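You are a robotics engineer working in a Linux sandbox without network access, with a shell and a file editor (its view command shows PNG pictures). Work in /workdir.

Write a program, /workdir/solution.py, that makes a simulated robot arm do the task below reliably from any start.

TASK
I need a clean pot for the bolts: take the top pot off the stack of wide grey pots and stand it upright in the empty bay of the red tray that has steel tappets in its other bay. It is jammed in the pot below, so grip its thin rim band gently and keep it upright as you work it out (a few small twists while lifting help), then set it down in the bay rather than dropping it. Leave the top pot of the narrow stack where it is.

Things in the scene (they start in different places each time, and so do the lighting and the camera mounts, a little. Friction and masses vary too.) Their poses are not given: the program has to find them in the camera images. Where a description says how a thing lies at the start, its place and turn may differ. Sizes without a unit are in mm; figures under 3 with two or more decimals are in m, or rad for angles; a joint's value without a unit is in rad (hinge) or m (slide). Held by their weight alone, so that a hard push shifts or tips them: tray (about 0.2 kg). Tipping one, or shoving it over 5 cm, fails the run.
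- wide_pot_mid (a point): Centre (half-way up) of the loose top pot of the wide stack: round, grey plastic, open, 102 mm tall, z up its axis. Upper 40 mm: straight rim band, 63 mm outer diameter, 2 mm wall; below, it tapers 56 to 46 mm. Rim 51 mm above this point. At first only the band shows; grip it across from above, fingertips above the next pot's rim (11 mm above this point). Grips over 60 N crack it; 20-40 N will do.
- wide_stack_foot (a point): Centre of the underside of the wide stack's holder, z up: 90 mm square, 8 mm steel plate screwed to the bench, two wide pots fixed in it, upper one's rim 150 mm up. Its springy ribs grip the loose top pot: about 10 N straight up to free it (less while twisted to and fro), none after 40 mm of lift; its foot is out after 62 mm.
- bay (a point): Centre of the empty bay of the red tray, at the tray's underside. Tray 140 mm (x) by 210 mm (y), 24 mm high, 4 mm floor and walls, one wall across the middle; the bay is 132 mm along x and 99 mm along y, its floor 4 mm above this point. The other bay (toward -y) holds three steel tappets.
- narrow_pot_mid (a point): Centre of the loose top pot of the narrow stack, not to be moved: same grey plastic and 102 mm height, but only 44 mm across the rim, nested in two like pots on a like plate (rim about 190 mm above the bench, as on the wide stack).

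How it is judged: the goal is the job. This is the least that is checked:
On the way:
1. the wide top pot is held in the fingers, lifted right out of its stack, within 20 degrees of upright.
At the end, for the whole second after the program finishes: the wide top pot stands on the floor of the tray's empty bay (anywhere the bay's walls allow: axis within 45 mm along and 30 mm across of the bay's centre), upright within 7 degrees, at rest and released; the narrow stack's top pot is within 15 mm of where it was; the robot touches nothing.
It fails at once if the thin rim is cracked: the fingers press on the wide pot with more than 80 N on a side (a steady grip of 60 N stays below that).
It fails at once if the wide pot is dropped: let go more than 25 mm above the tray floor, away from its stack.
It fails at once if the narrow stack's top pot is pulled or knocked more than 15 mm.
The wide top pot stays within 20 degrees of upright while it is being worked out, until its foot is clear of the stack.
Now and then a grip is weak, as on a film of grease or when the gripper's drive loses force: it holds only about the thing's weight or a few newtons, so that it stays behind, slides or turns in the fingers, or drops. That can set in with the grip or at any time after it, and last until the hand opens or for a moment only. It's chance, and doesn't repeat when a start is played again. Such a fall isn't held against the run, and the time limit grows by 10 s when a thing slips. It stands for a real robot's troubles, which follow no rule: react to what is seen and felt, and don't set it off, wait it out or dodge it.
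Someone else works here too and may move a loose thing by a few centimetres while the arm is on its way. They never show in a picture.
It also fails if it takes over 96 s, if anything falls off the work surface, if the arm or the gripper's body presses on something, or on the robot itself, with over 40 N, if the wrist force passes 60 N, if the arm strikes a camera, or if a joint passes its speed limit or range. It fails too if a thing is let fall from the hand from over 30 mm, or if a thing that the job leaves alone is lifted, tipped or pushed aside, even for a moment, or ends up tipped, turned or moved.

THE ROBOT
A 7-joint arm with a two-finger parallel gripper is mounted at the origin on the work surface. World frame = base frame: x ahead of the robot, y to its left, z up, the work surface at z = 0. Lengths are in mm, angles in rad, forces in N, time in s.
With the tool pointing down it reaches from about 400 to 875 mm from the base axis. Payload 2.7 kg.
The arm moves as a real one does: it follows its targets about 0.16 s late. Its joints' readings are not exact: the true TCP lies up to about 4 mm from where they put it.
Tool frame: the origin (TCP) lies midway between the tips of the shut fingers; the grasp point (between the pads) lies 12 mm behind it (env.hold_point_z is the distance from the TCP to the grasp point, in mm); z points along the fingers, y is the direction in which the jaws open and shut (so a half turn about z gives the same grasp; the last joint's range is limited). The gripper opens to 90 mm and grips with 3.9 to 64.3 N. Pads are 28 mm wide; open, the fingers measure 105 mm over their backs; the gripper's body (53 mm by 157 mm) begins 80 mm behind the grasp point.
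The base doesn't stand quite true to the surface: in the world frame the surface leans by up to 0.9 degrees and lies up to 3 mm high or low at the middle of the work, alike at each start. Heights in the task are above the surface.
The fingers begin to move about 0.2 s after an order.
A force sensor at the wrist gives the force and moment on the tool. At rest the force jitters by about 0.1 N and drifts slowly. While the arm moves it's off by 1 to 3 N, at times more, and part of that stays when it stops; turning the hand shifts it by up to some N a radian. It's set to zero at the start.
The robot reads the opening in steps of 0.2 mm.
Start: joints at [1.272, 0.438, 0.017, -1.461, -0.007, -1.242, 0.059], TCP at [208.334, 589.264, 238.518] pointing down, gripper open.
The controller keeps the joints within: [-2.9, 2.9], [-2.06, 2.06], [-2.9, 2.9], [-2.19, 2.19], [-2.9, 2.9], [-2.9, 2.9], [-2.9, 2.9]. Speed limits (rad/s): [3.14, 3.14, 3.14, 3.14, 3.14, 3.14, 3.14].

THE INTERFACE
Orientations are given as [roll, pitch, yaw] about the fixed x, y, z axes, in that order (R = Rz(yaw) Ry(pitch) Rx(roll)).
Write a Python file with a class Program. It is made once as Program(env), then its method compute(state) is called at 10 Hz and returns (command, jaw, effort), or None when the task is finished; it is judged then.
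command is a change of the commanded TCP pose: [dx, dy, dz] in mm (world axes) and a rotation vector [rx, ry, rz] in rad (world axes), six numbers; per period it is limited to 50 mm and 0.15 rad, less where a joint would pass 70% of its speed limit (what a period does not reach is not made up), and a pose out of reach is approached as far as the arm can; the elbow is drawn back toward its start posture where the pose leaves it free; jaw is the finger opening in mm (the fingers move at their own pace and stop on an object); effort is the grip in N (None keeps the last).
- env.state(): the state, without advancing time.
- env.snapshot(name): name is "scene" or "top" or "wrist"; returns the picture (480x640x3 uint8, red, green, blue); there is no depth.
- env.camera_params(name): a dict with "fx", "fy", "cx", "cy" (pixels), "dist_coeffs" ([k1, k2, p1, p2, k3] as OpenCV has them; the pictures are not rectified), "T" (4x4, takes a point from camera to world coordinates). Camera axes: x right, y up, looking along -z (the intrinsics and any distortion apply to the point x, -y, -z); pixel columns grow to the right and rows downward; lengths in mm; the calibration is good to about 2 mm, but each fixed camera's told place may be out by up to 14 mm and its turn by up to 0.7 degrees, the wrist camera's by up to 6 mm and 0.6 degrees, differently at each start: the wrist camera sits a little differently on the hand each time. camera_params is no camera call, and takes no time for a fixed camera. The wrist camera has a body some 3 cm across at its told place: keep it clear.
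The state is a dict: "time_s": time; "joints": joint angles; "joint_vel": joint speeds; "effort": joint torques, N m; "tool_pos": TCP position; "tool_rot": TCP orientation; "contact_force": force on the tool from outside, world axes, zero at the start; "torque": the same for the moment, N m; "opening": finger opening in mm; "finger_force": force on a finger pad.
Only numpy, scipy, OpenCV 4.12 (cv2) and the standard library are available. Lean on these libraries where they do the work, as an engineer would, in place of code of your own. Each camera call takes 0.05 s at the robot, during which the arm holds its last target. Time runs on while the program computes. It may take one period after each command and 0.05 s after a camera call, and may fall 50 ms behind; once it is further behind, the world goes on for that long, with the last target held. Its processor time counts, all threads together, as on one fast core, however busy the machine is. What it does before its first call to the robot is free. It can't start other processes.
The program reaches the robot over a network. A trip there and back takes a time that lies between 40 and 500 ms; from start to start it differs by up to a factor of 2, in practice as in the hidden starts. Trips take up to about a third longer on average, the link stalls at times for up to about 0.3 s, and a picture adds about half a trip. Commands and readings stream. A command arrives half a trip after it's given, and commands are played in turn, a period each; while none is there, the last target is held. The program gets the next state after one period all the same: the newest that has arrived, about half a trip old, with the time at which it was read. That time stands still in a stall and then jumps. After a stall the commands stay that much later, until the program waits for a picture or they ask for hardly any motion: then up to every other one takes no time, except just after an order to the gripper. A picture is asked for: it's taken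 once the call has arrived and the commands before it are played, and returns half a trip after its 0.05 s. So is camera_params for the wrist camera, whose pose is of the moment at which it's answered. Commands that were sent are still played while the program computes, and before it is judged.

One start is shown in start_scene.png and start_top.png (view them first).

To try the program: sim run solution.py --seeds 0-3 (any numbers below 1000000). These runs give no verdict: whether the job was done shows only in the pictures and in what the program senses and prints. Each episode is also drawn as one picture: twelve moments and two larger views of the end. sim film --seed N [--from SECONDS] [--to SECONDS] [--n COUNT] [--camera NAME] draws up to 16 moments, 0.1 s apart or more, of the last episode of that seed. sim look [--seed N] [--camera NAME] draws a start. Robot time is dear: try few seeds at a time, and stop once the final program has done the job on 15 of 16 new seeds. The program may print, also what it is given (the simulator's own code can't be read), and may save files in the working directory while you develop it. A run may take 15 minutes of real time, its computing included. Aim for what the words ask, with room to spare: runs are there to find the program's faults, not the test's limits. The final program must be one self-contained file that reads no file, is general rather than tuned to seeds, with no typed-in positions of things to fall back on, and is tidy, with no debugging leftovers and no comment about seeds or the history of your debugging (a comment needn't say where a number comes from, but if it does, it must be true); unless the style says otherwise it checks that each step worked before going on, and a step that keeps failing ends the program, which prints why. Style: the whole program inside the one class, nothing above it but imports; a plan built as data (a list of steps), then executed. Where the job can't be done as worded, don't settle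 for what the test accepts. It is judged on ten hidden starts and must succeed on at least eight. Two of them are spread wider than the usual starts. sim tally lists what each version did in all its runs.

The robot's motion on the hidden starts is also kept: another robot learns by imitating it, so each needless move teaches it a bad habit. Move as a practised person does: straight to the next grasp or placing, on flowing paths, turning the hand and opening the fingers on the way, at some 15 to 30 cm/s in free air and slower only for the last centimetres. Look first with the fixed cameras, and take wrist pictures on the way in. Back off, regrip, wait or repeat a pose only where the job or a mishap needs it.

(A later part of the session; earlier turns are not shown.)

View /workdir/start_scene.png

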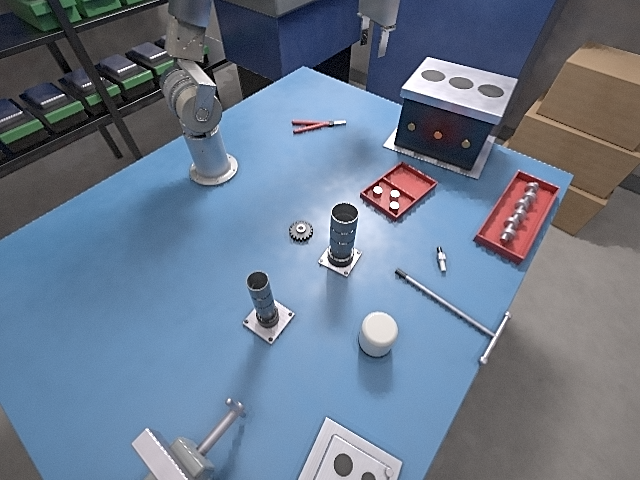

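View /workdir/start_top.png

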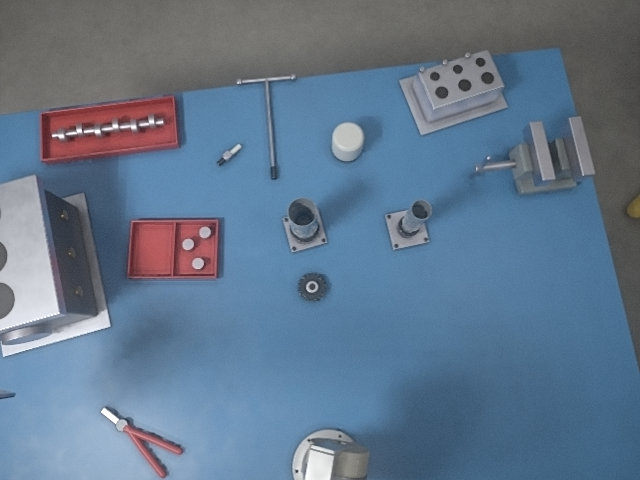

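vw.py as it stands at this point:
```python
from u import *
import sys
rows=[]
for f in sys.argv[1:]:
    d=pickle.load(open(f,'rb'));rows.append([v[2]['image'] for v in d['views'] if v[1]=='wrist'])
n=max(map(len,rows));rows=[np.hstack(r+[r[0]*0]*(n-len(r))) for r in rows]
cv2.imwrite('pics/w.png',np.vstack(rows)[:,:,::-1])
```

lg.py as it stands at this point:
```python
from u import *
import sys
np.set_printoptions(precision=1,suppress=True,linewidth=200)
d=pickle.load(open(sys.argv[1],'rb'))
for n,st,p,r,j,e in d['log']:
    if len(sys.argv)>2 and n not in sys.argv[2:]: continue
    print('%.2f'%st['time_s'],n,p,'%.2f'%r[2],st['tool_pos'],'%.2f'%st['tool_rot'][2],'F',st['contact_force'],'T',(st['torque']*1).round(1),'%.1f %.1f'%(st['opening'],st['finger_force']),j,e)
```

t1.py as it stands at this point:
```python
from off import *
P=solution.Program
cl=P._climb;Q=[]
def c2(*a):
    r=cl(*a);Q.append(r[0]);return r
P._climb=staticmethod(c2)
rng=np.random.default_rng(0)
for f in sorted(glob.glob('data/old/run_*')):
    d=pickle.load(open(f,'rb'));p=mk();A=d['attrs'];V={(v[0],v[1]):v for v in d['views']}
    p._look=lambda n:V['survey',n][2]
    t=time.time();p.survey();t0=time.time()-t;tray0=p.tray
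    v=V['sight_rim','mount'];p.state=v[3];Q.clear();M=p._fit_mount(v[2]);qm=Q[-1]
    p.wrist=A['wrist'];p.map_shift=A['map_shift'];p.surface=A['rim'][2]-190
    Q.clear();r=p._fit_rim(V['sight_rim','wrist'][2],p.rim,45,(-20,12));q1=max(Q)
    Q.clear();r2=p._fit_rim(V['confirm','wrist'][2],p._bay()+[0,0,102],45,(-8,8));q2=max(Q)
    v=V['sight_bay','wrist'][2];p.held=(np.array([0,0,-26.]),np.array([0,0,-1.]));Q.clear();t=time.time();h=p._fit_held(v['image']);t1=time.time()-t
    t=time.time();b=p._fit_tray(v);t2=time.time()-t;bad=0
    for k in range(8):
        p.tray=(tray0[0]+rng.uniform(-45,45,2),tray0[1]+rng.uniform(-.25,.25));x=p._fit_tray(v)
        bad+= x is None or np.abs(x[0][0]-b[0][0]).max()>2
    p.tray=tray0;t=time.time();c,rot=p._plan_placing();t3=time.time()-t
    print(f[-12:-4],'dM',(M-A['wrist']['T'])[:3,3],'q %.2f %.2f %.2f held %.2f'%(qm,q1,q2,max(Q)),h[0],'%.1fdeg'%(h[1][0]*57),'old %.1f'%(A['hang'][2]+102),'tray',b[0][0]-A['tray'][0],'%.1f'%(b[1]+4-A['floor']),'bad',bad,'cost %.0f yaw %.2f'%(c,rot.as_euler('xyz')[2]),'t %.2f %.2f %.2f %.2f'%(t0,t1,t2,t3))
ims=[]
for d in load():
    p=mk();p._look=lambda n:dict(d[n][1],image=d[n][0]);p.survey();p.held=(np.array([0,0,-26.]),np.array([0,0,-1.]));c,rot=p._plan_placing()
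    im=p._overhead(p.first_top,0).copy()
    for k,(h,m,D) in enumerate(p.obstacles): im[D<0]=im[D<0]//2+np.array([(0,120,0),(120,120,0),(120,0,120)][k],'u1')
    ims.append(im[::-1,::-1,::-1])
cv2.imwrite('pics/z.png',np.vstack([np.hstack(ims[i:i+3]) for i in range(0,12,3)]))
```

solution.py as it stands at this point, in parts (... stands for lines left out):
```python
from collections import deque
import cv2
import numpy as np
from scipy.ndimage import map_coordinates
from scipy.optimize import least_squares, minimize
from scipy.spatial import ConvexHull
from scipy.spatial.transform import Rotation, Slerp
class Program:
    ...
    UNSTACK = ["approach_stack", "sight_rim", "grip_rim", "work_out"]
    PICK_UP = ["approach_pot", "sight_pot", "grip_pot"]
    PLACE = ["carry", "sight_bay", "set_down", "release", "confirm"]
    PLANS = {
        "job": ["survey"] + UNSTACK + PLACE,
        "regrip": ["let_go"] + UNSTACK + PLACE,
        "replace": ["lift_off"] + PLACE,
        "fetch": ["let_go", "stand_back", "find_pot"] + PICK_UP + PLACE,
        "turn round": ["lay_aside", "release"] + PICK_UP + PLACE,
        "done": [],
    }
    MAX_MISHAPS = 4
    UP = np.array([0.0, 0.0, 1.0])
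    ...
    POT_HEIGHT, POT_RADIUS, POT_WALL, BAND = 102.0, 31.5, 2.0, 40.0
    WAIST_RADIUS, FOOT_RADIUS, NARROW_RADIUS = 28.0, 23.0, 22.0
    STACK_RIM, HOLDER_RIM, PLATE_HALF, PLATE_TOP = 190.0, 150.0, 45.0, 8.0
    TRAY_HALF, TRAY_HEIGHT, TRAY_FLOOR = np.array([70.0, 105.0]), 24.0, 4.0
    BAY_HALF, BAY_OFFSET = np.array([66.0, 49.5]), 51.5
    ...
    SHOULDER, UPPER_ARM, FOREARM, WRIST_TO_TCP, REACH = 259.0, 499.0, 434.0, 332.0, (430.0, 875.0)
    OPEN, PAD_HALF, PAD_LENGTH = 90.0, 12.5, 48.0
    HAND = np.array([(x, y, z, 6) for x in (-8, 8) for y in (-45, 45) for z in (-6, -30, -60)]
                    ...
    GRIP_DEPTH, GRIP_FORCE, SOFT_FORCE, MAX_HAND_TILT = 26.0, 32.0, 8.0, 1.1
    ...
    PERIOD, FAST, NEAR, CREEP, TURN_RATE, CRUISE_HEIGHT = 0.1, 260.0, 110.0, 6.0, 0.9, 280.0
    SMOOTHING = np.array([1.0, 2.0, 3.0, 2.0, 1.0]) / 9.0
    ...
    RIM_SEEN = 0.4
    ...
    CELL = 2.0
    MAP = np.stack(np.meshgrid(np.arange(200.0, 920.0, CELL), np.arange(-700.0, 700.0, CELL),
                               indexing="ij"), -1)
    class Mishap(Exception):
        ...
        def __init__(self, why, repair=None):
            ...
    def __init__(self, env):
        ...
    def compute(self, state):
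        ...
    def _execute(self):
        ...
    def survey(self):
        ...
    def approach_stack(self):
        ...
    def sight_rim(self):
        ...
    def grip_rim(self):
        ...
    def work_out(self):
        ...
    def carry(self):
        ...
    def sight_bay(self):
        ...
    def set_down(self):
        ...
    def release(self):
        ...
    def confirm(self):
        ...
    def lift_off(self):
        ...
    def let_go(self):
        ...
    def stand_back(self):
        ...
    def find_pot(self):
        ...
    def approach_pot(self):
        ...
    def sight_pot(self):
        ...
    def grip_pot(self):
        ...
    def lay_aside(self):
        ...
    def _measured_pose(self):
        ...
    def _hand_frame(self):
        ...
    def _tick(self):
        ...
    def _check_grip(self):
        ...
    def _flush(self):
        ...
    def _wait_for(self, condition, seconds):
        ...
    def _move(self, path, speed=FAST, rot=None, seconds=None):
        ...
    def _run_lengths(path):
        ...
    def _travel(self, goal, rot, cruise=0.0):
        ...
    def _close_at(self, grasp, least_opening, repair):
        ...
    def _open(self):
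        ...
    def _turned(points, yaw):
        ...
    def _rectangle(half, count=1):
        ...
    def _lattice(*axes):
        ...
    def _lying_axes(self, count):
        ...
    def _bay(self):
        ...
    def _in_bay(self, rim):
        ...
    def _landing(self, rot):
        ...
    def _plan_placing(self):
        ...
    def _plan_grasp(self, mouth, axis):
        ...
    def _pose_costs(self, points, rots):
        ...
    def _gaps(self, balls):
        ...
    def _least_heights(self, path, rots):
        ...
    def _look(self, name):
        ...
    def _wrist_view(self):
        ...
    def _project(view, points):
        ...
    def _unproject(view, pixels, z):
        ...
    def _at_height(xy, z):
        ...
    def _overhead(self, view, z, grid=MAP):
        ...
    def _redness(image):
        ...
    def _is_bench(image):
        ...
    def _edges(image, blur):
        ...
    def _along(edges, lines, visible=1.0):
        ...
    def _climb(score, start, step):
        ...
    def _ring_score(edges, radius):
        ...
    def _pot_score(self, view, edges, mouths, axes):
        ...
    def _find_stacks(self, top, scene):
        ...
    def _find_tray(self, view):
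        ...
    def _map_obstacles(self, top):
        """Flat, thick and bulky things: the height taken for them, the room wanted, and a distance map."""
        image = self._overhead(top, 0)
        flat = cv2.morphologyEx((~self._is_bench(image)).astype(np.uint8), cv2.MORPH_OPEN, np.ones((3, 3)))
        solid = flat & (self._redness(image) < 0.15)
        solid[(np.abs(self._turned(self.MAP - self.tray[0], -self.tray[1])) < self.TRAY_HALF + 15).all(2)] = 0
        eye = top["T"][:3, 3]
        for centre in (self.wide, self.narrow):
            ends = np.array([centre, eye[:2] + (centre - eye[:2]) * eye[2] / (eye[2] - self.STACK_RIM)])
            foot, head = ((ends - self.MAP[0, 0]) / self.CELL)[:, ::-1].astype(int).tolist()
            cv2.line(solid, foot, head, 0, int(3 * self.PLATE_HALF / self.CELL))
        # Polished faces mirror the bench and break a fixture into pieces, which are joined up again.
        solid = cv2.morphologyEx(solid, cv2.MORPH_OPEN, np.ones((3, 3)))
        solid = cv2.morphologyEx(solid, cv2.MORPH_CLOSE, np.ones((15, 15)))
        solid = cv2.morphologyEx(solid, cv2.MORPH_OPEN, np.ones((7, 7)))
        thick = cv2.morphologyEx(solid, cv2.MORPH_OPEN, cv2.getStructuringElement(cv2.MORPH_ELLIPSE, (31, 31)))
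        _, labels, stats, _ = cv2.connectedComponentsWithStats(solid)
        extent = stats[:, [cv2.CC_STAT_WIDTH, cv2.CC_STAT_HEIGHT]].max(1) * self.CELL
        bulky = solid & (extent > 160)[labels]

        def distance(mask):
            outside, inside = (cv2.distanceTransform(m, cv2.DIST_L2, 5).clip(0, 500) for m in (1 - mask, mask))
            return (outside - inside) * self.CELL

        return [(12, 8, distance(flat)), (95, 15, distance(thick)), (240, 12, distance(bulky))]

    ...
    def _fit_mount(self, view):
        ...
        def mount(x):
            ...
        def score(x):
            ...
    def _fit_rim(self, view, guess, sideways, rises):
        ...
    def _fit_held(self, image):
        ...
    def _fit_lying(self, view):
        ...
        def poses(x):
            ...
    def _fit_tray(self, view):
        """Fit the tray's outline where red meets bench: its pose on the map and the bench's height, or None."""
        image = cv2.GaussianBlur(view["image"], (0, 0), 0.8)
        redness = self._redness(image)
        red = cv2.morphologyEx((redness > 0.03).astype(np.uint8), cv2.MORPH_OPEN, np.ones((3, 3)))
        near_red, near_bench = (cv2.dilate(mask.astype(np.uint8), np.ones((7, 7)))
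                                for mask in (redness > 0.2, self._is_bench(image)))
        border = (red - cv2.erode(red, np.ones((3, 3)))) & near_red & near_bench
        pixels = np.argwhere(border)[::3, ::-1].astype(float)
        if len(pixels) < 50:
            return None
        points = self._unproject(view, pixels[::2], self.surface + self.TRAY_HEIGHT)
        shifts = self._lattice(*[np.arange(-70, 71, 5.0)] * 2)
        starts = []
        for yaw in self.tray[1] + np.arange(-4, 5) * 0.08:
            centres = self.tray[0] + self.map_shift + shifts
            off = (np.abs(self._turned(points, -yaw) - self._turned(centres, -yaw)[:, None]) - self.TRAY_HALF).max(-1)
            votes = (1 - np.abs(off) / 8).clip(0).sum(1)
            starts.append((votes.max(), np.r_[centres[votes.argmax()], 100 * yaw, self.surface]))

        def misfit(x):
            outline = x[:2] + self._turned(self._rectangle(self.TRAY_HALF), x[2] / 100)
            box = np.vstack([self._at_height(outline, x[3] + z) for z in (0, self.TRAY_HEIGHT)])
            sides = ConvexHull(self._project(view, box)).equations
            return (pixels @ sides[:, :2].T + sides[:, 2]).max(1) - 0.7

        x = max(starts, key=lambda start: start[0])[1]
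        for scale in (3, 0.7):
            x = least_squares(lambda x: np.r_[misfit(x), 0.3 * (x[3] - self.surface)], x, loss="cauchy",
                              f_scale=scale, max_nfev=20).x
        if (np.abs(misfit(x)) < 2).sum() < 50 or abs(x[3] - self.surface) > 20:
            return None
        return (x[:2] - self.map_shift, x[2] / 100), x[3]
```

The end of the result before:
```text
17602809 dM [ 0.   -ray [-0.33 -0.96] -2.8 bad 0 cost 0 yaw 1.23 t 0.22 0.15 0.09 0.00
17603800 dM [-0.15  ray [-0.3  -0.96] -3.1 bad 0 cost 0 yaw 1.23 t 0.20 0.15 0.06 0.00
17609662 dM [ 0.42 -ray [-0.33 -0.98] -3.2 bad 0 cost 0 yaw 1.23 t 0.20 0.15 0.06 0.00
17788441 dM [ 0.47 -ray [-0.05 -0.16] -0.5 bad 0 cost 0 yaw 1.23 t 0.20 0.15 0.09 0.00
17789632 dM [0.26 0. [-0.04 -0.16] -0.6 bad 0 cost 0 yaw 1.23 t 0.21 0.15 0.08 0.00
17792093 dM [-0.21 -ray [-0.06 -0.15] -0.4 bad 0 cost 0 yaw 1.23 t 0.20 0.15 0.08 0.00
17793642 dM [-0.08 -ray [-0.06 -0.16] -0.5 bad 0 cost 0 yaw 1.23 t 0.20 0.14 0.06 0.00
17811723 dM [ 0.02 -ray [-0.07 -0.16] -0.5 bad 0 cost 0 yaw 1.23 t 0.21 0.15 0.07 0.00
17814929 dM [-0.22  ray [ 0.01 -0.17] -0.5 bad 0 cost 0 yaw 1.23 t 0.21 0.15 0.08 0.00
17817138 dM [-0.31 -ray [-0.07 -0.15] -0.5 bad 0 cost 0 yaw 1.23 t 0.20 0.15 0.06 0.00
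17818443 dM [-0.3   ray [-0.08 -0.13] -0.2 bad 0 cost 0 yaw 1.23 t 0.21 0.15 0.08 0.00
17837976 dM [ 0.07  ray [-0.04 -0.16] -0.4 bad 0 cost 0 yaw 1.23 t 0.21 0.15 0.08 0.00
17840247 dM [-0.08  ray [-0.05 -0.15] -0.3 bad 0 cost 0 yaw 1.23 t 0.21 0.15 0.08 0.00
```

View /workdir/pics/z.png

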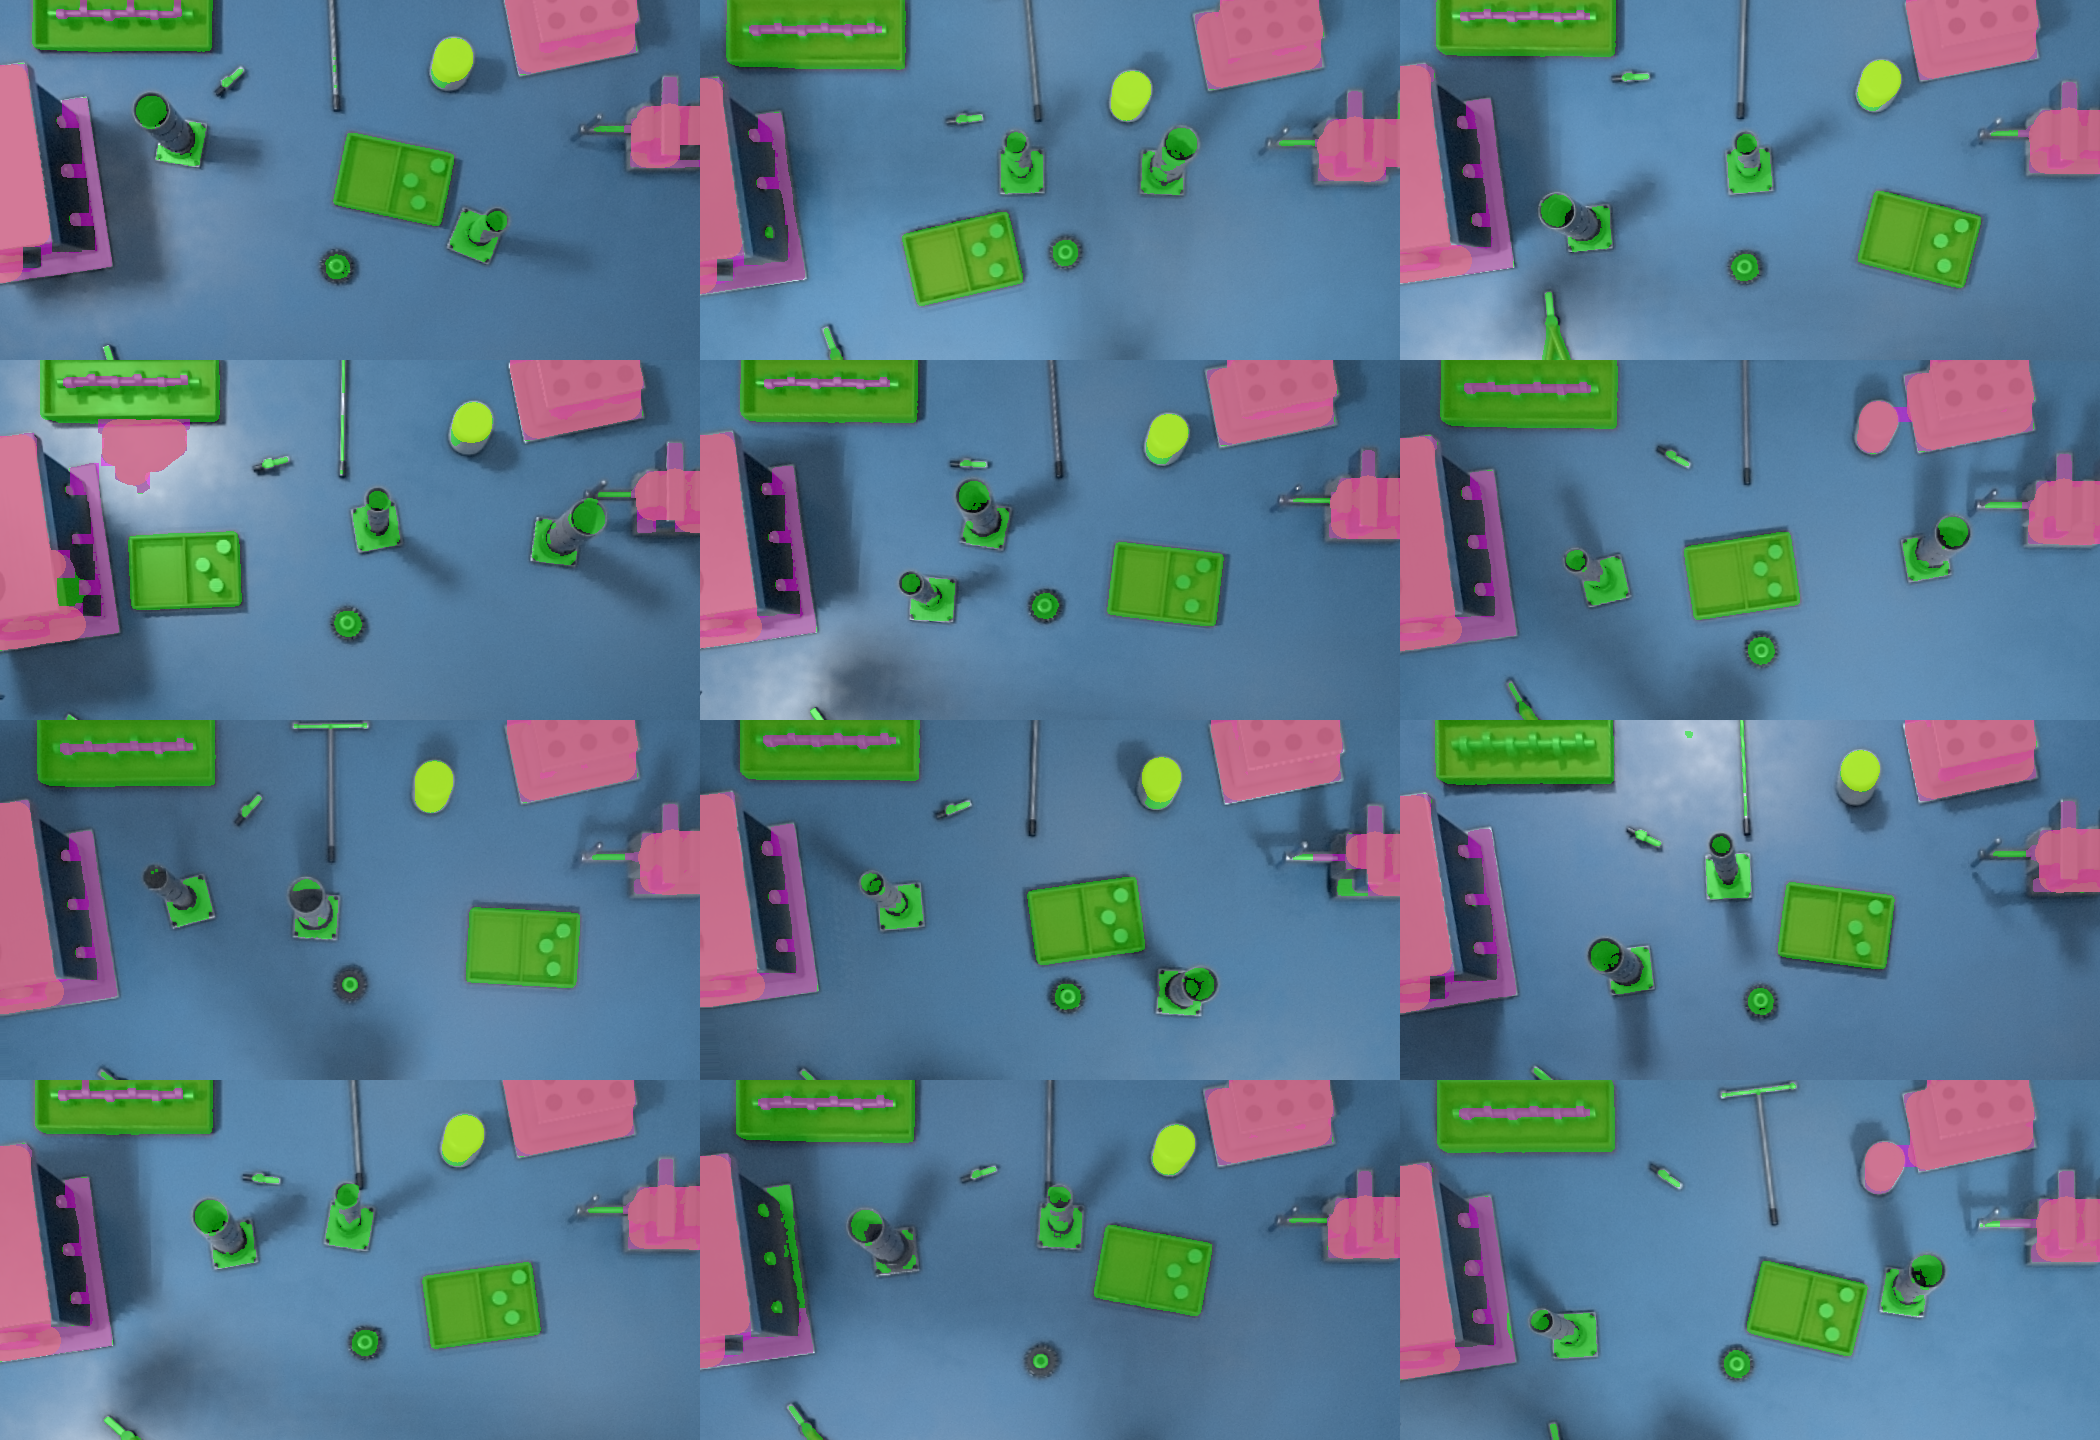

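```bash
cd /workdir; python3 - <<'E'
s=open('solution.py').read()
s=s.replace('''        flat = cv2.morphologyEx((~self._is_bench(image)).astype(np.uint8), cv2.MORPH_OPEN, np.ones((3, 3)))
''','''        # Glare fades into the bench without an edge, so it counts as bench.
        smooth = np.linalg.norm(self._edges(image, 1.5), axis=2) < 0.3
        regions = cv2.connectedComponents(smooth.astype(np.uint8), connectivity=4)[1]
        bare = self._is_bench(image) | (regions == np.bincount(regions[smooth]).argmax())
        flat = cv2.morphologyEx((~bare).astype(np.uint8), cv2.MORPH_OPEN, np.ones((3, 3)))
''')
s=s.replace("(redness > 0.2, self._is_bench(image))","(redness > 0.2, self._is_bench(image) | (image[..., 2] > 215))")
open('solution.py','w').write(s)
E
python3 t1.py | cut -c1-10,100-; python3 -c "
import cv2;cv2.imwrite('pics/z.png',cv2.resize(cv2.imread('pics/z.png'),None,fx=.6,fy=.6,interpolation=cv2.INTER_AREA))"
cat > weak.py <<'E'

_Q=Program
class Program(_Q):
    n=0
    def work_out(s):
        s.n+=1
        if s.n==1: s.effort=3.9
        return (yield from super().work_out())
    def survey(s):
        super().survey(); s.tray=(s.tray[0]+np.array([25.,35.]),s.tray[1]+.1)
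E
cat solution.py tail.py weak.py > dev.py; sim run dev.py --seeds 16-17
```

View /workdir/pics/z.png

```text
17602809 dray [-0.33 -0.96] -2.8 bad 0 cost 0 yaw 1.23 t 0.24 0.15 0.09 0.00
17603800 dray [-0.3  -0.96] -3.1 bad 0 cost 0 yaw 1.23 t 0.23 0.16 0.07 0.00
17609662 dray [-0.33 -0.98] -3.2 bad 0 cost 0 yaw 1.23 t 0.23 0.15 0.06 0.00
17788441 dray [-0.05 -0.16] -0.5 bad 0 cost 0 yaw 1.23 t 0.23 0.15 0.09 0.00
17789632 d [-0.04 -0.16] -0.6 bad 0 cost 0 yaw 1.23 t 0.23 0.16 0.09 0.00
17792093 dray [-0.06 -0.15] -0.4 bad 0 cost 0 yaw 1.23 t 0.23 0.15 0.08 0.00
17793642 dray [-0.06 -0.16] -0.5 bad 0 cost 0 yaw 1.23 t 0.23 0.15 0.06 0.00
17811723 dray [-0.08 -0.17] -0.6 bad 0 cost 0 yaw 1.23 t 0.23 0.15 0.07 0.00
17814929 dray [ 0.01 -0.17] -0.5 bad 0 cost 0 yaw 1.23 t 0.22 0.15 0.08 0.00
17817138 dray [-0.07 -0.15] -0.5 bad 0 cost 0 yaw 1.23 t 0.22 0.15 0.06 0.00
17818443 dray [-0.08 -0.13] -0.2 bad 0 cost 0 yaw 1.23 t 0.22 0.15 0.08 0.00
17837976 dray [-0.04 -0.16] -0.4 bad 0 cost 0 yaw 1.23 t 0.22 0.15 0.09 0.00
17840247 dray [-0.04 -0.15] -0.4 bad 0 cost 0 yaw 1.23 t 0.22 0.15 0.08 0.00
seed 16: ran (24.68 s, 0.69 s of it while the program computed)
  peaks (forces smoothed over 0.04 s; joint_speed as a share of its limit): {'wrist_N': 19.98, 'joint_speed': 0.22}
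  printed:
    mount [3.21 2.05 5.21] [ 0.16 -0.08 -0.25]
    4.9 sight_rim rim q 0.72 [463.43 263.61 178.3 ] guess [454. 254. 190.]
    placing 0 [-3.14  0.    1.23]
    At carry: the pot slipped out of the fingers; next plan: regrip.
    11.0 sight_rim rim q 0.69 [456.94 263.87 185.37] guess [463.43 263.61 178.3 ]
    placing 0 [-3.14  0.    1.23]
    18.6 held (array([ -0.04,  -0.  , -25.  ]), array([-0., -0., -1.])) -> (array([ -3.04,  -1.31, -24.81]), array([-0., -0., -1.])) q 0.42
    tray (array([ 370.25, -290.52]), np.float64(0.0212160277247673)) -> ((array([ 346.17, -331.36]), np.float64(-0.07264935662531664)), np.float64(-5.385376836995404))
    placing 0 [-3.14  0.    1.23]
    23.1 confirm rim q 0.77 [ 371.98 -271.63  100.97] guess [ 359.34 -270.38  100.61]
    Done after 23.1 s: the pot stands in the bay.
    /workdir/data/run_18615870.pkl
seed 17: ran (29.2 s, 0.87 s of it while the program computed)
  peaks (forces smoothed over 0.04 s; joint_speed as a share of its limit): {'wrist_N': 17.39, 'joint_speed': 0.21}
  printed:
    mount [-2.98  2.    5.28] [ 0.16 -0.14 -0.37]
    4.5 sight_rim rim q 0.72 [403.66 203.89 182.97] guess [390. 214. 190.]
    At work_out: the pot slipped out of the fingers; next plan: regrip.
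    9.8 sight_rim rim q 0.69 [396.59 201.7  186.43] guess [403.66 203.89 182.97]
    At work_out: the pot slipped out of the fingers; next plan: regrip.
    15.5 sight_rim rim q 0.70 [397.62 203.06 188.8 ] guess [403.66 203.89 182.97]
    placing 0 [-3.14  0.    1.23]
    23.1 held (array([ -0.04,  -0.  , -25.  ]), array([-0., -0., -1.])) -> (array([ -0.26,  -2.5 , -25.63]), array([-0., -0., -1.])) q 0.45
    tray (array([ 468.7 , -389.91]), np.float64(0.11886556618120625)) -> ((array([ 445.59, -435.28]), np.float64(0.02649049490662764)), np.float64(-2.9619414923621488))
    placing 0 [-3.14  0.    1.23]
    27.7 confirm rim q 0.73 [ 470.69 -398.06  102.3 ] guess [ 457.89 -393.9   103.04]
    Done after 27.7 s: the pot stands in the bay.
    /workdir/data/run_18637868.pkl
seed 16 drawn, picture: /workdir/pics/film_36_16.png
seed 17 drawn, picture: /workdir/pics/film_36_17.png
2 run
```

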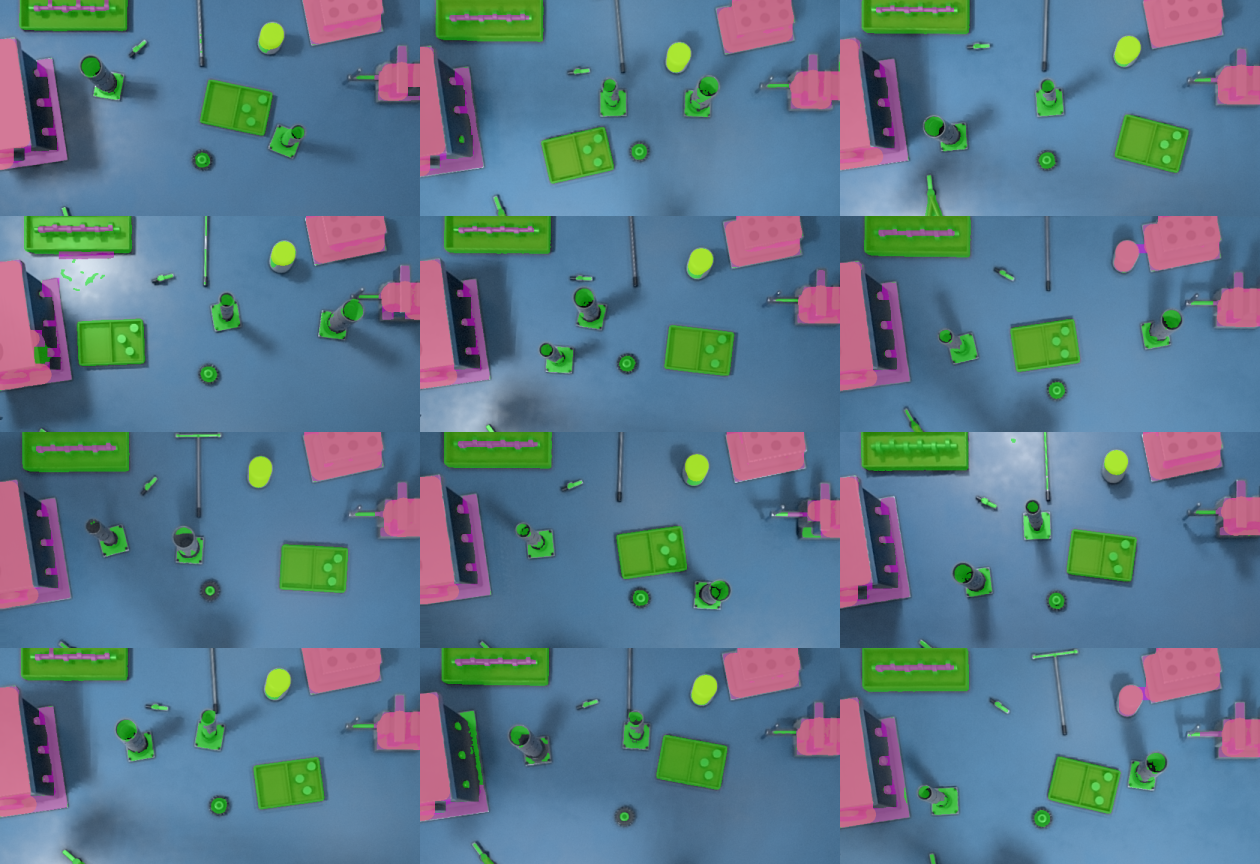

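```bash
cd /workdir; python3 vw.py data/run_186*; python3 lg.py data/run_18637868.pkl  | sed -n '28,260p' | awk 'NR%2' | cut -c1-150
```

View /workdir/pics/w.png

```text
4.87 grip_rim [396.8 208.9 216.5] 1.23 [389.9 214.8 235.8] 1.23 F [ 0.  -0.1  0.3] T [-0. -0.  0.] 89.5 0.0 90.0 32.0
5.07 grip_rim [402.1 205.  197.5] 1.23 [390.1 214.8 235.3] 1.23 F [0.1 0.2 0.4] T [-0.  0. -0.] 89.5 0.0 81.0 32.0
5.25 grip_rim [403.7 203.9 177.5] 1.23 [392.5 213.  230.3] 1.23 F [0.3 0.2 0.5] T [ 0.  0. -0.] 89.5 0.0 81.0 32.0
5.44 grip_rim [403.7 203.9 161.5] 1.23 [398.1 208.1 216.6] 1.23 F [0.1 0.7 1.3] T [-0.  0. -0.] 89.5 0.0 81.0 32.0
5.66 grip_rim [403.7 203.9 157. ] 1.23 [402.8 204.7 196. ] 1.23 F [-0.2 -0.1 -0.2] T [-0.  0.  0.] 81.6 0.0 81.0 32.0
5.87 grip_rim [403.7 203.9 157.3] 1.23 [403.8 204.  175.6] 1.23 F [ 0.3 -0.2  0.4] T [-0. -0.  0.] 81.0 0.0 0.0 32.0
5.92 grip_rim [403.7 203.9 157.9] 1.23 [403.7 204.  170.6] 1.23 F [ 0.2 -0.6  0.4] T [-0.  0.  0.] 81.0 0.0 0.0 32.0
6.28 grip_rim [403.7 203.9 158. ] 1.23 [403.8 204.3 158.3] 1.23 F [-0.   0.2  0. ] T [-0. -0.  0.] 81.0 0.0 0.0 32.0
6.47 grip_rim [403.7 203.9 158. ] 1.23 [403.8 204.5 158. ] 1.23 F [0.6 0.1 0.5] T [-0. -0.  0.] 67.0 0.0 0.0 32.0
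6.67 work_out [403.7 203.9 159. ] 1.25 [404.7 204.5 158.1] 1.23 F [-1.2 -2.3 11.2] T [-0.6  0.3  0. ] 62.5 32.0 0.0 3.9
6.88 work_out [403.7 203.9 162.7] 1.30 [404.7 204.5 158. ] 1.23 F [-3.  -4.  16.2] T [-0.9  0.7  0.1] 62.5 32.0 0.0 3.9
7.08 work_out [403.7 203.9 168. ] 1.28 [404.8 204.7 157.8] 1.23 F [ 1.2 -2.7  7.4] T [-0.6 -0.4 -0.1] 63.1 3.9 0.0 3.9
7.27 work_out [403.7 203.9 174. ] 1.18 [404.9 205.1 157.6] 1.24 F [-0.2 -2.   4.2] T [-0.5 -0.  -0.2] 63.1 3.9 0.0 3.9
7.46 work_out [403.7 203.9 180.2] 1.18 [403.5 204.6 159.3] 1.29 F [ 3.5 -0.3 -8.1] T [-0.1 -0.7 -0. ] 63.5 3.8 0.0 3.9
7.65 work_out [403.7 203.9 186.9] 1.28 [401.1 203.3 164.5] 1.28 F [ 3.7  0.8 -6.5] T [ 0.  -0.7  0.1] 64.3 3.7 0.0 3.9
7.86 work_out [403.7 203.9 194.8] 1.30 [400.4 204.7 171. ] 1.21 F [ 2.7 -0.2 -7.9] T [-0.1 -0.4  0.1] 64.1 3.7 0.0 3.9
8.07 work_out [403.7 203.9 206.7] 1.25 [401.3 204.4 178.9] 1.19 F [ 0.3  0.6 -6.9] T [-0. -0. -0.] 63.2 3.8 0.0 3.9
8.28 work_out [403.7 203.9 225.6] 1.23 [402.4 202.7 186.6] 1.27 F [ 0.5  0.1 -6.3] T [-0.  -0.1 -0. ] 62.5 3.8 0.0 3.9
8.44 approach_stack [403.7 203.9 246. ] 1.23 [406.5 202.7 194.8] 1.29 F [ 6.5 -2.  -5.7] T [-0.5 -1.6  0. ] 38.9 3.5 90.0 3.9
8.68 sight_rim [403.7 203.9 256.8] 1.23 [403.7 203.4 207.7] 1.25 F [ 0.2  0.2 -0.9] T [-0.  0.  0.] 1.2 0.0 90.0 3.9
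8.85 sight_rim [403.7 203.9 258. ] 1.23 [403.5 204.5 223.2] 1.24 F [0.2 0.5 0.1] T [-0.  0.  0.] 0.5 0.0 90.0 3.9
9.07 sight_rim [403.7 203.9 258. ] 1.23 [403.8 204.9 245.6] 1.23 F [ 0.6 -0.9  0.4] T [-0. -0.  0.] 1.8 0.0 90.0 3.9
9.25 grip_rim [403.5 203.8 256.7] 1.23 [404.  204.6 256. ] 1.23 F [0.2 0.5 0.4] T [-0.  0.  0.] 20.4 0.0 90.0 3.9
10.16 grip_rim [402.1 203.4 245.4] 1.23 [404.  204.4 259. ] 1.23 F [ 0.1 -0.  -0.2] T [ 0.  0. -0.] 89.5 0.0 90.0 3.9
10.34 grip_rim [399.4 202.6 224. ] 1.23 [404.  204.4 259. ] 1.23 F [ 0.   0.1 -0.1] T [ 0. -0. -0.] 89.5 0.0 90.0 3.9
10.53 grip_rim [397.2 201.9 201.9] 1.23 [404.2 204.6 258.9] 1.23 F [-0.2 -0.2  0.7] T [ 0.  0. -0.] 89.5 0.0 81.0 3.9
10.72 grip_rim [396.6 201.7 180.9] 1.23 [403.1 204.  249.6] 1.23 F [0.2 0.4 1.2] T [-0.  0.  0.] 89.5 0.0 81.0 3.9
10.95 grip_rim [396.6 201.7 165. ] 1.23 [400.2 202.2 224.9] 1.23 F [-0.7  0.8  0.5] T [-0.  0.  0.] 89.5 0.0 81.0 3.9
11.15 grip_rim [396.6 201.7 160.4] 1.23 [397.8 201.6 201.6] 1.23 F [ 0.3  0.6 -0. ] T [ 0. -0. -0.] 81.6 0.0 81.0 3.9
11.33 grip_rim [396.6 201.7 160.8] 1.23 [397.  201.8 182.4] 1.23 F [ 0.5 -0.2  0.1] T [-0. -0.  0.] 81.0 0.0 0.0 32.0
11.56 grip_rim [396.6 201.7 161.3] 1.23 [396.6 201.8 165.6] 1.23 F [-0.6 -0.   0.4] T [-0. -0. -0.] 81.0 0.0 0.0 32.0
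11.76 grip_rim [396.6 201.7 161.4] 1.23 [396.8 202.  161.8] 1.23 F [0.2 0.2 0.1] T [0. 0. 0.] 81.0 0.0 0.0 32.0
11.94 grip_rim [396.6 201.7 161.4] 1.23 [396.9 202.1 161.6] 1.23 F [ 0.3 -0.3  0.3] T [ 0. -0.  0.] 69.9 0.0 0.0 32.0
12.16 work_out [396.6 201.7 162.5] 1.25 [398.3 202.1 161.8] 1.23 F [12.7 -4.5  2.8] T [-1.2 -3.2  0.1] 64.9 32.2 0.0 32.0
12.30 work_out [396.6 201.7 166.2] 1.30 [398.8 202.  161.7] 1.23 F [ 5.3 -1.9  1.3] T [-0.4 -1.2 -0. ] 66.0 2.8 0.0 32.0
12.56 work_out [396.6 201.7 171.5] 1.28 [398.7 202.  161.7] 1.23 F [ 4.8 -1.8  1.2] T [-0.5 -1.1 -0. ] 66.3 2.7 0.0 32.0
12.73 work_out [396.6 201.7 177.5] 1.18 [398.9 202.1 161.7] 1.25 F [ 5.3 -1.7  1.3] T [-0.5 -1.1 -0. ] 66.1 2.8 0.0 32.0
12.93 work_out [396.6 201.7 183.7] 1.18 [397.  201.8 161.7] 1.29 F [ 5.3 -1.5  0.6] T [-0.3 -1.2 -0. ] 69.6 2.7 0.0 32.0
13.12 work_out [396.6 201.7 190.3] 1.28 [395.7 201.5 165.4] 1.28 F [ 5.5 -1.2  1.2] T [-0.3 -1.2 -0. ] 71.1 2.7 0.0 32.0
13.36 work_out [396.6 201.7 198.3] 1.30 [395.6 202.9 172. ] 1.19 F [ 5.2 -2.  -0.3] T [-0.4 -1.1 -0. ] 70.2 2.8 0.0 32.0
13.54 work_out [396.6 201.7 210.2] 1.25 [395.5 202.8 177.7] 1.19 F [ 4.6 -2.1  1. ] T [-0.5 -1.1 -0. ] 68.6 2.8 0.0 32.0
13.73 work_out [396.6 201.7 229. ] 1.23 [395.9 201.1 184.3] 1.26 F [ 5.3 -1.1  0.9] T [-0.4 -1.2 -0. ] 64.8 2.7 0.0 32.0
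13.95 work_out [396.6 201.7 249.4] 1.23 [395.9 201.6 193. ] 1.29 F [ 4.9 -1.4 -0. ] T [-0.4 -1.2 -0. ] 61.9 2.8 0.0 32.0
14.14 approach_stack [397.  201.8 260. ] 1.23 [393.9 200.7 204.2] 1.25 F [ 0.3 -0.6 -1. ] T [-0.1 -0.  -0. ] 35.0 0.0 90.0 32.0
14.33 sight_rim [400.1 202.8 259.7] 1.23 [395.9 201.8 225.6] 1.23 F [-0.1 -0.2 -0.5] T [-0.  0. -0.] 1.7 0.0 90.0 32.0
14.55 sight_rim [403.3 203.8 258.2] 1.23 [396.9 202.  249.1] 1.23 F [-0.8 -0.1 -0.2] T [ 0.  0. -0.] 0.5 0.0 90.0 32.0
14.74 sight_rim [403.7 203.9 258. ] 1.23 [397.6 201.9 259.9] 1.23 F [ 0.3  0.5 -0. ] T [-0.  0.  0.] 1.8 0.0 90.0 32.0
14.93 grip_rim [403.5 203.9 256.8] 1.23 [399.2 204.  262.7] 1.23 F [-0.7  0.2 -0.5] T [0. 0. 0.] 22.3 0.0 90.0 32.0
15.88 grip_rim [402.3 203.7 245.9] 1.23 [403.9 204.  258.9] 1.23 F [-0.1  0.2  0.1] T [-0. -0. -0.] 89.5 0.0 90.0 32.0
16.10 grip_rim [400.  203.4 225.5] 1.23 [404.  204.1 258.9] 1.23 F [-0.4 -0.4  0. ] T [-0. -0. -0.] 89.5 0.0 90.0 32.0
16.30 grip_rim [398.2 203.1 204.1] 1.23 [405.7 205.1 258.3] 1.23 F [-0.1 -0.5 -0.3] T [-0.  0.  0.] 89.5 0.0 81.0 32.0
16.49 grip_rim [397.6 203.1 183.3] 1.23 [404.7 205.2 247.4] 1.23 F [ 1.1 -0.4 -0.5] T [-0.  0.  0.] 89.5 0.0 81.0 32.0
16.68 grip_rim [397.6 203.1 167.4] 1.23 [401.4 203.5 227.9] 1.23 F [0.2 0.6 1. ] T [-0.  0.  0.] 89.5 0.0 81.0 32.0
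16.87 grip_rim [397.6 203.1 162.8] 1.23 [399.2 203.  207. ] 1.23 F [ 0.3  0.6 -0.2] T [-0.  0. -0.] 82.4 0.0 81.0 32.0
17.09 grip_rim [397.6 203.1 163.1] 1.23 [398.1 203.1 183.9] 1.23 F [-0.2  0.8  0.2] T [-0. -0.  0.] 81.0 0.0 0.0 32.0
17.25 grip_rim [397.6 203.1 163.7] 1.23 [397.7 203.2 171.1] 1.23 F [ 0.3  0.2 -0.1] T [-0. -0. -0.] 81.0 0.0 0.0 32.0
17.48 grip_rim [397.6 203.1 163.8] 1.23 [397.7 203.4 164.2] 1.23 F [0.1 0.4 0. ] T [-0.  0. -0.] 81.0 0.0 0.0 32.0
17.69 grip_rim [397.6 203.1 163.8] 1.23 [397.9 203.5 164. ] 1.23 F [-0.2  0.   0.4] T [-0. -0.  0.] 67.9 0.1 0.0 32.0
17.88 work_out [397.6 203.1 164.8] 1.25 [398.4 203.7 164.2] 1.23 F [1.8 0.6 6.1] T [-0.  -0.4 -0. ] 65.1 30.9 0.0 32.0
18.04 work_out [397.6 203.1 168.5] 1.30 [398.4 203.7 164.2] 1.23 F [2.1 0.4 6. ] T [-0.  -0.4  0. ] 65.1 30.9 0.0 32.0
18.27 work_out [397.6 203.1 173.9] 1.28 [398.4 203.7 164.2] 1.23 F [2.3 0.  5.6] T [-0.1 -0.5  0. ] 65.1 30.9 0.0 32.0
18.48 work_out [397.6 203.1 179.8] 1.18 [398.4 203.6 164.1] 1.25 F [ 1.9 -3.1  5.6] T [-0.8 -0.5 -0.3] 65.1 31.0 0.0 32.0
18.68 work_out [397.6 203.1 186.1] 1.18 [397.9 203.  164.3] 1.29 F [ 9.6 -2.5 -5.7] T [-0.8 -2.3 -0.2] 65.2 31.0 0.0 32.0
18.86 work_out [397.6 203.1 192.7] 1.28 [397.3 202.6 166.9] 1.28 F [  9.5  -1.4 -10.9] T [-0.4 -2.4  0.1] 65.2 31.0 0.0 32.0
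19.09 work_out [397.6 203.1 200.6] 1.30 [396.6 203.9 173.3] 1.20 F [  8.6  -2.8 -10.3] T [-0.7 -2.2  0.1] 65.2 31.1 0.0 32.0
19.29 work_out [397.6 203.1 212.5] 1.25 [396.  203.7 179.7] 1.20 F [ 5.6 -1.5 -5.8] T [-0.5 -1.6 -0. ] 65.2 31.1 0.0 32.0
19.48 work_out [397.6 203.1 231.4] 1.23 [395.3 203.4 186.7] 1.27 F [ 4.2 -0.7 -3.6] T [-0.3 -1.1 -0. ] 65.1 31.1 0.0 32.0
19.68 carry [398.  200.2 251.5] 1.23 [394.9 203.7 197.1] 1.29 F [ 0.2  1.2 -0.7] T [0. 0. 0.] 65.1 30.7 0.0 32.0
19.88 carry [401.7 174.4 259.7] 1.23 [396.9 203.9 212.5] 1.25 F [ 0.2 -0.  -2. ] T [-0. -0. -0.] 65.1 30.7 0.0 32.0
20.07 carry [408.6 125.9 255.4] 1.23 [397.4 204.7 230.2] 1.24 F [-0.5 -0.3 -0.6] T [-0.  0.  0.] 65.1 30.7 0.0 32.0
20.29 carry [415.9  75.  246.6] 1.23 [397.9 201.1 252.2] 1.24 F [1.  1.2 0.8] T [0. 0. 0.] 65.1 30.7 0.0 32.0
20.49 carry [423.   24.6 234.7] 1.23 [403.8 175.5 261.6] 1.24 F [-0.5 -0.1 -0.6] T [ 0.  0. -0.] 65.1 30.7 0.0 32.0
20.69 carry [430.2 -25.7 222.5] 1.23 [411.  127.5 259.9] 1.24 F [ 0.4  0.8 -0. ] T [-0.  0.  0.] 65.1 30.7 0.0 32.0
20.86 carry [437.4 -76.1 210.2] 1.23 [417.7  83.7 254.4] 1.24 F [ 0.7 -0.1  0.1] T [-0. -0. -0.] 65.1 30.7 0.0 32.0
21.07 carry [ 444.6 -126.4  198. ] 1.23 [425.6  28.9 244.1] 1.24 F [ 1.8 -0.3  0.1] T [-0.  0.  0.] 65.1 30.7 0.0 32.0
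21.28 carry [ 451.7 -176.7  185.8] 1.23 [431.6 -23.7 230.1] 1.24 F [ 0.1 -0.1  0.5] T [-0. -0.  0.] 65.1 30.7 0.0 32.0
21.43 carry [ 458.9 -227.   173.6] 1.23 [433.9 -61.2 218.9] 1.24 F [-0.9  1.   0.5] T [-0.  0.  0.] 65.1 30.7 0.0 32.0
21.70 carry [ 466.1 -277.4  161.3] 1.23 [ 443.7 -127.8  202.9] 1.24 F [-1.   0.5 -1.5] T [-0. -0.  0.] 65.1 30.7 0.0 32.0
21.89 carry [ 472.3 -321.2  150.7] 1.23 [ 449.8 -177.3  191.7] 1.23 F [ 0.   2.2 -0.6] T [ 0. -0.  0.] 65.1 30.7 0.0 32.0
22.09 sight_bay [ 475.6 -344.2  145.1] 1.23 [ 454.9 -230.7  180.4] 1.23 F [0.3 0.8 0.4] T [-0.  0.  0.] 65.1 30.7 0.0 32.0
22.30 sight_bay [ 476.3 -348.9  144. ] 1.23 [ 462.  -282.4  168.2] 1.23 F [-0.5  0.   0.1] T [-0.  0. -0.] 65.1 30.7 0.0 32.0
22.48 sight_bay [ 476.3 -348.9  144. ] 1.23 [ 467.4 -320.   159.3] 1.23 F [ 0.5 -0.4  0.4] T [-0.1  0.   0. ] 65.1 30.7 0.0 32.0
23.49 set_down [ 474.8 -352.9  141.4] 1.23 [ 477.  -348.8  145.1] 1.23 F [0.1 0.2 0.2] T [-0.  0.  0.] 65.1 30.7 0.0 32.0
23.69 set_down [ 469.9 -367.1  132.5] 1.23 [ 477.1 -348.9  145.1] 1.23 F [-0.2  0.1 -0. ] T [-0.  0.  0.] 65.1 30.7 0.0 32.0
23.87 set_down [ 463.9 -384.4  120.4] 1.23 [ 477.1 -349.5  144.8] 1.23 F [-0.2 -0.1 -0.1] T [-0. -0. -0.] 65.1 30.7 0.0 8.0
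24.08 set_down [ 460.7 -393.5  102.5] 1.23 [ 475.8 -354.7  143.2] 1.23 F [ 0.3  0.5 -0.4] T [0. 0. 0.] 65.1 30.7 0.0 8.0
24.26 set_down [ 460.3 -394.5   84.3] 1.23 [ 470.5 -366.4  134.9] 1.23 F [ 0.8 -0.9 -0.4] T [-0. -0.  0.] 65.7 7.7 0.0 8.0
24.48 set_down [ 460.3 -394.5   78.9] 1.23 [ 462.6 -383.5  119.6] 1.23 F [ 0.1 -0.4 -1.1] T [-0.  0.  0.] 65.8 7.7 0.0 8.0
24.68 set_down [ 460.3 -394.5   78.6] 1.23 [ 462.3 -394.   103.6] 1.23 F [ 0.8 -0.7  0.2] T [-0.  0.  0.] 65.8 7.7 0.0 8.0
24.87 set_down [ 460.3 -394.5   77.7] 1.23 [ 460.8 -394.1   87. ] 1.23 F [-0.1 -0.7  0.4] T [-0.  0. -0.] 65.8 7.7 0.0 8.0
25.09 set_down [ 460.3 -394.5   76.5] 1.23 [ 460.7 -394.    80.2] 1.23 F [0.3 0.4 0.2] T [-0. -0.  0.] 65.8 7.7 0.0 8.0
25.28 set_down [ 460.3 -394.5   75.3] 1.23 [ 460.5 -394.1   78.9] 1.23 F [0.4 0.3 0. ] T [-0.  0.  0.] 65.8 7.7 0.0 8.0
25.48 set_down [ 460.3 -394.5   74.1] 1.23 [ 460.3 -394.    77.5] 1.23 F [0.6 0.2 0. ] T [-0. -0.  0.] 65.8 7.7 0.0 8.0
25.68 set_down [ 460.3 -394.5   72.9] 1.23 [ 460.2 -394.    76.3] 1.23 F [ 0.1  0.4 -0.2] T [-0.  0. -0.] 65.8 7.7 0.0 8.0
25.88 set_down [ 460.3 -394.5   71.7] 1.23 [ 460.2 -394.2   75.3] 1.23 F [-0.9 -0.1  3.9] T [0.1 0.2 0. ] 65.8 7.8 0.0 8.0
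26.09 release [ 460.3 -394.5   77.4] 1.23 [ 460.8 -395.1   74.7] 1.23 F [-0.2  0.   8.4] T [0.1 0.1 0. ] 65.5 7.9 90.0 8.0
26.29 release [ 460.3 -394.5  100.5] 1.23 [ 461.8 -395.5   74. ] 1.23 F [ 1.1 -0.2  9.9] T [-0.  -0.2  0. ] 65.2 8.0 90.0 8.0
26.48 confirm [ 460.3 -394.5  128.8] 1.23 [ 462.6 -395.8   73.4] 1.23 F [ 2.3 -0.3 10.3] T [-0.1 -0.4  0. ] 64.9 8.1 90.0 8.0
26.68 confirm [ 460.3 -394.5  143.8] 1.23 [ 460.8 -394.3   75.7] 1.23 F [ 0.7  0.2 -0.1] T [-0. -0.  0.] 75.1 0.0 90.0 8.0
26.87 confirm [ 460.3 -394.5  145.5] 1.23 [ 457.3 -391.8   94.5] 1.23 F [-0.9  1.7  0.5] T [-0.  0.  0.] 89.1 0.0 90.0 8.0
27.08 confirm [ 460.3 -394.5  145.5] 1.23 [ 460.3 -394.   127.4] 1.23 F [-0.2 -0.1 -0.4] T [-0.  0.  0.] 89.5 0.0 90.0 8.0
```

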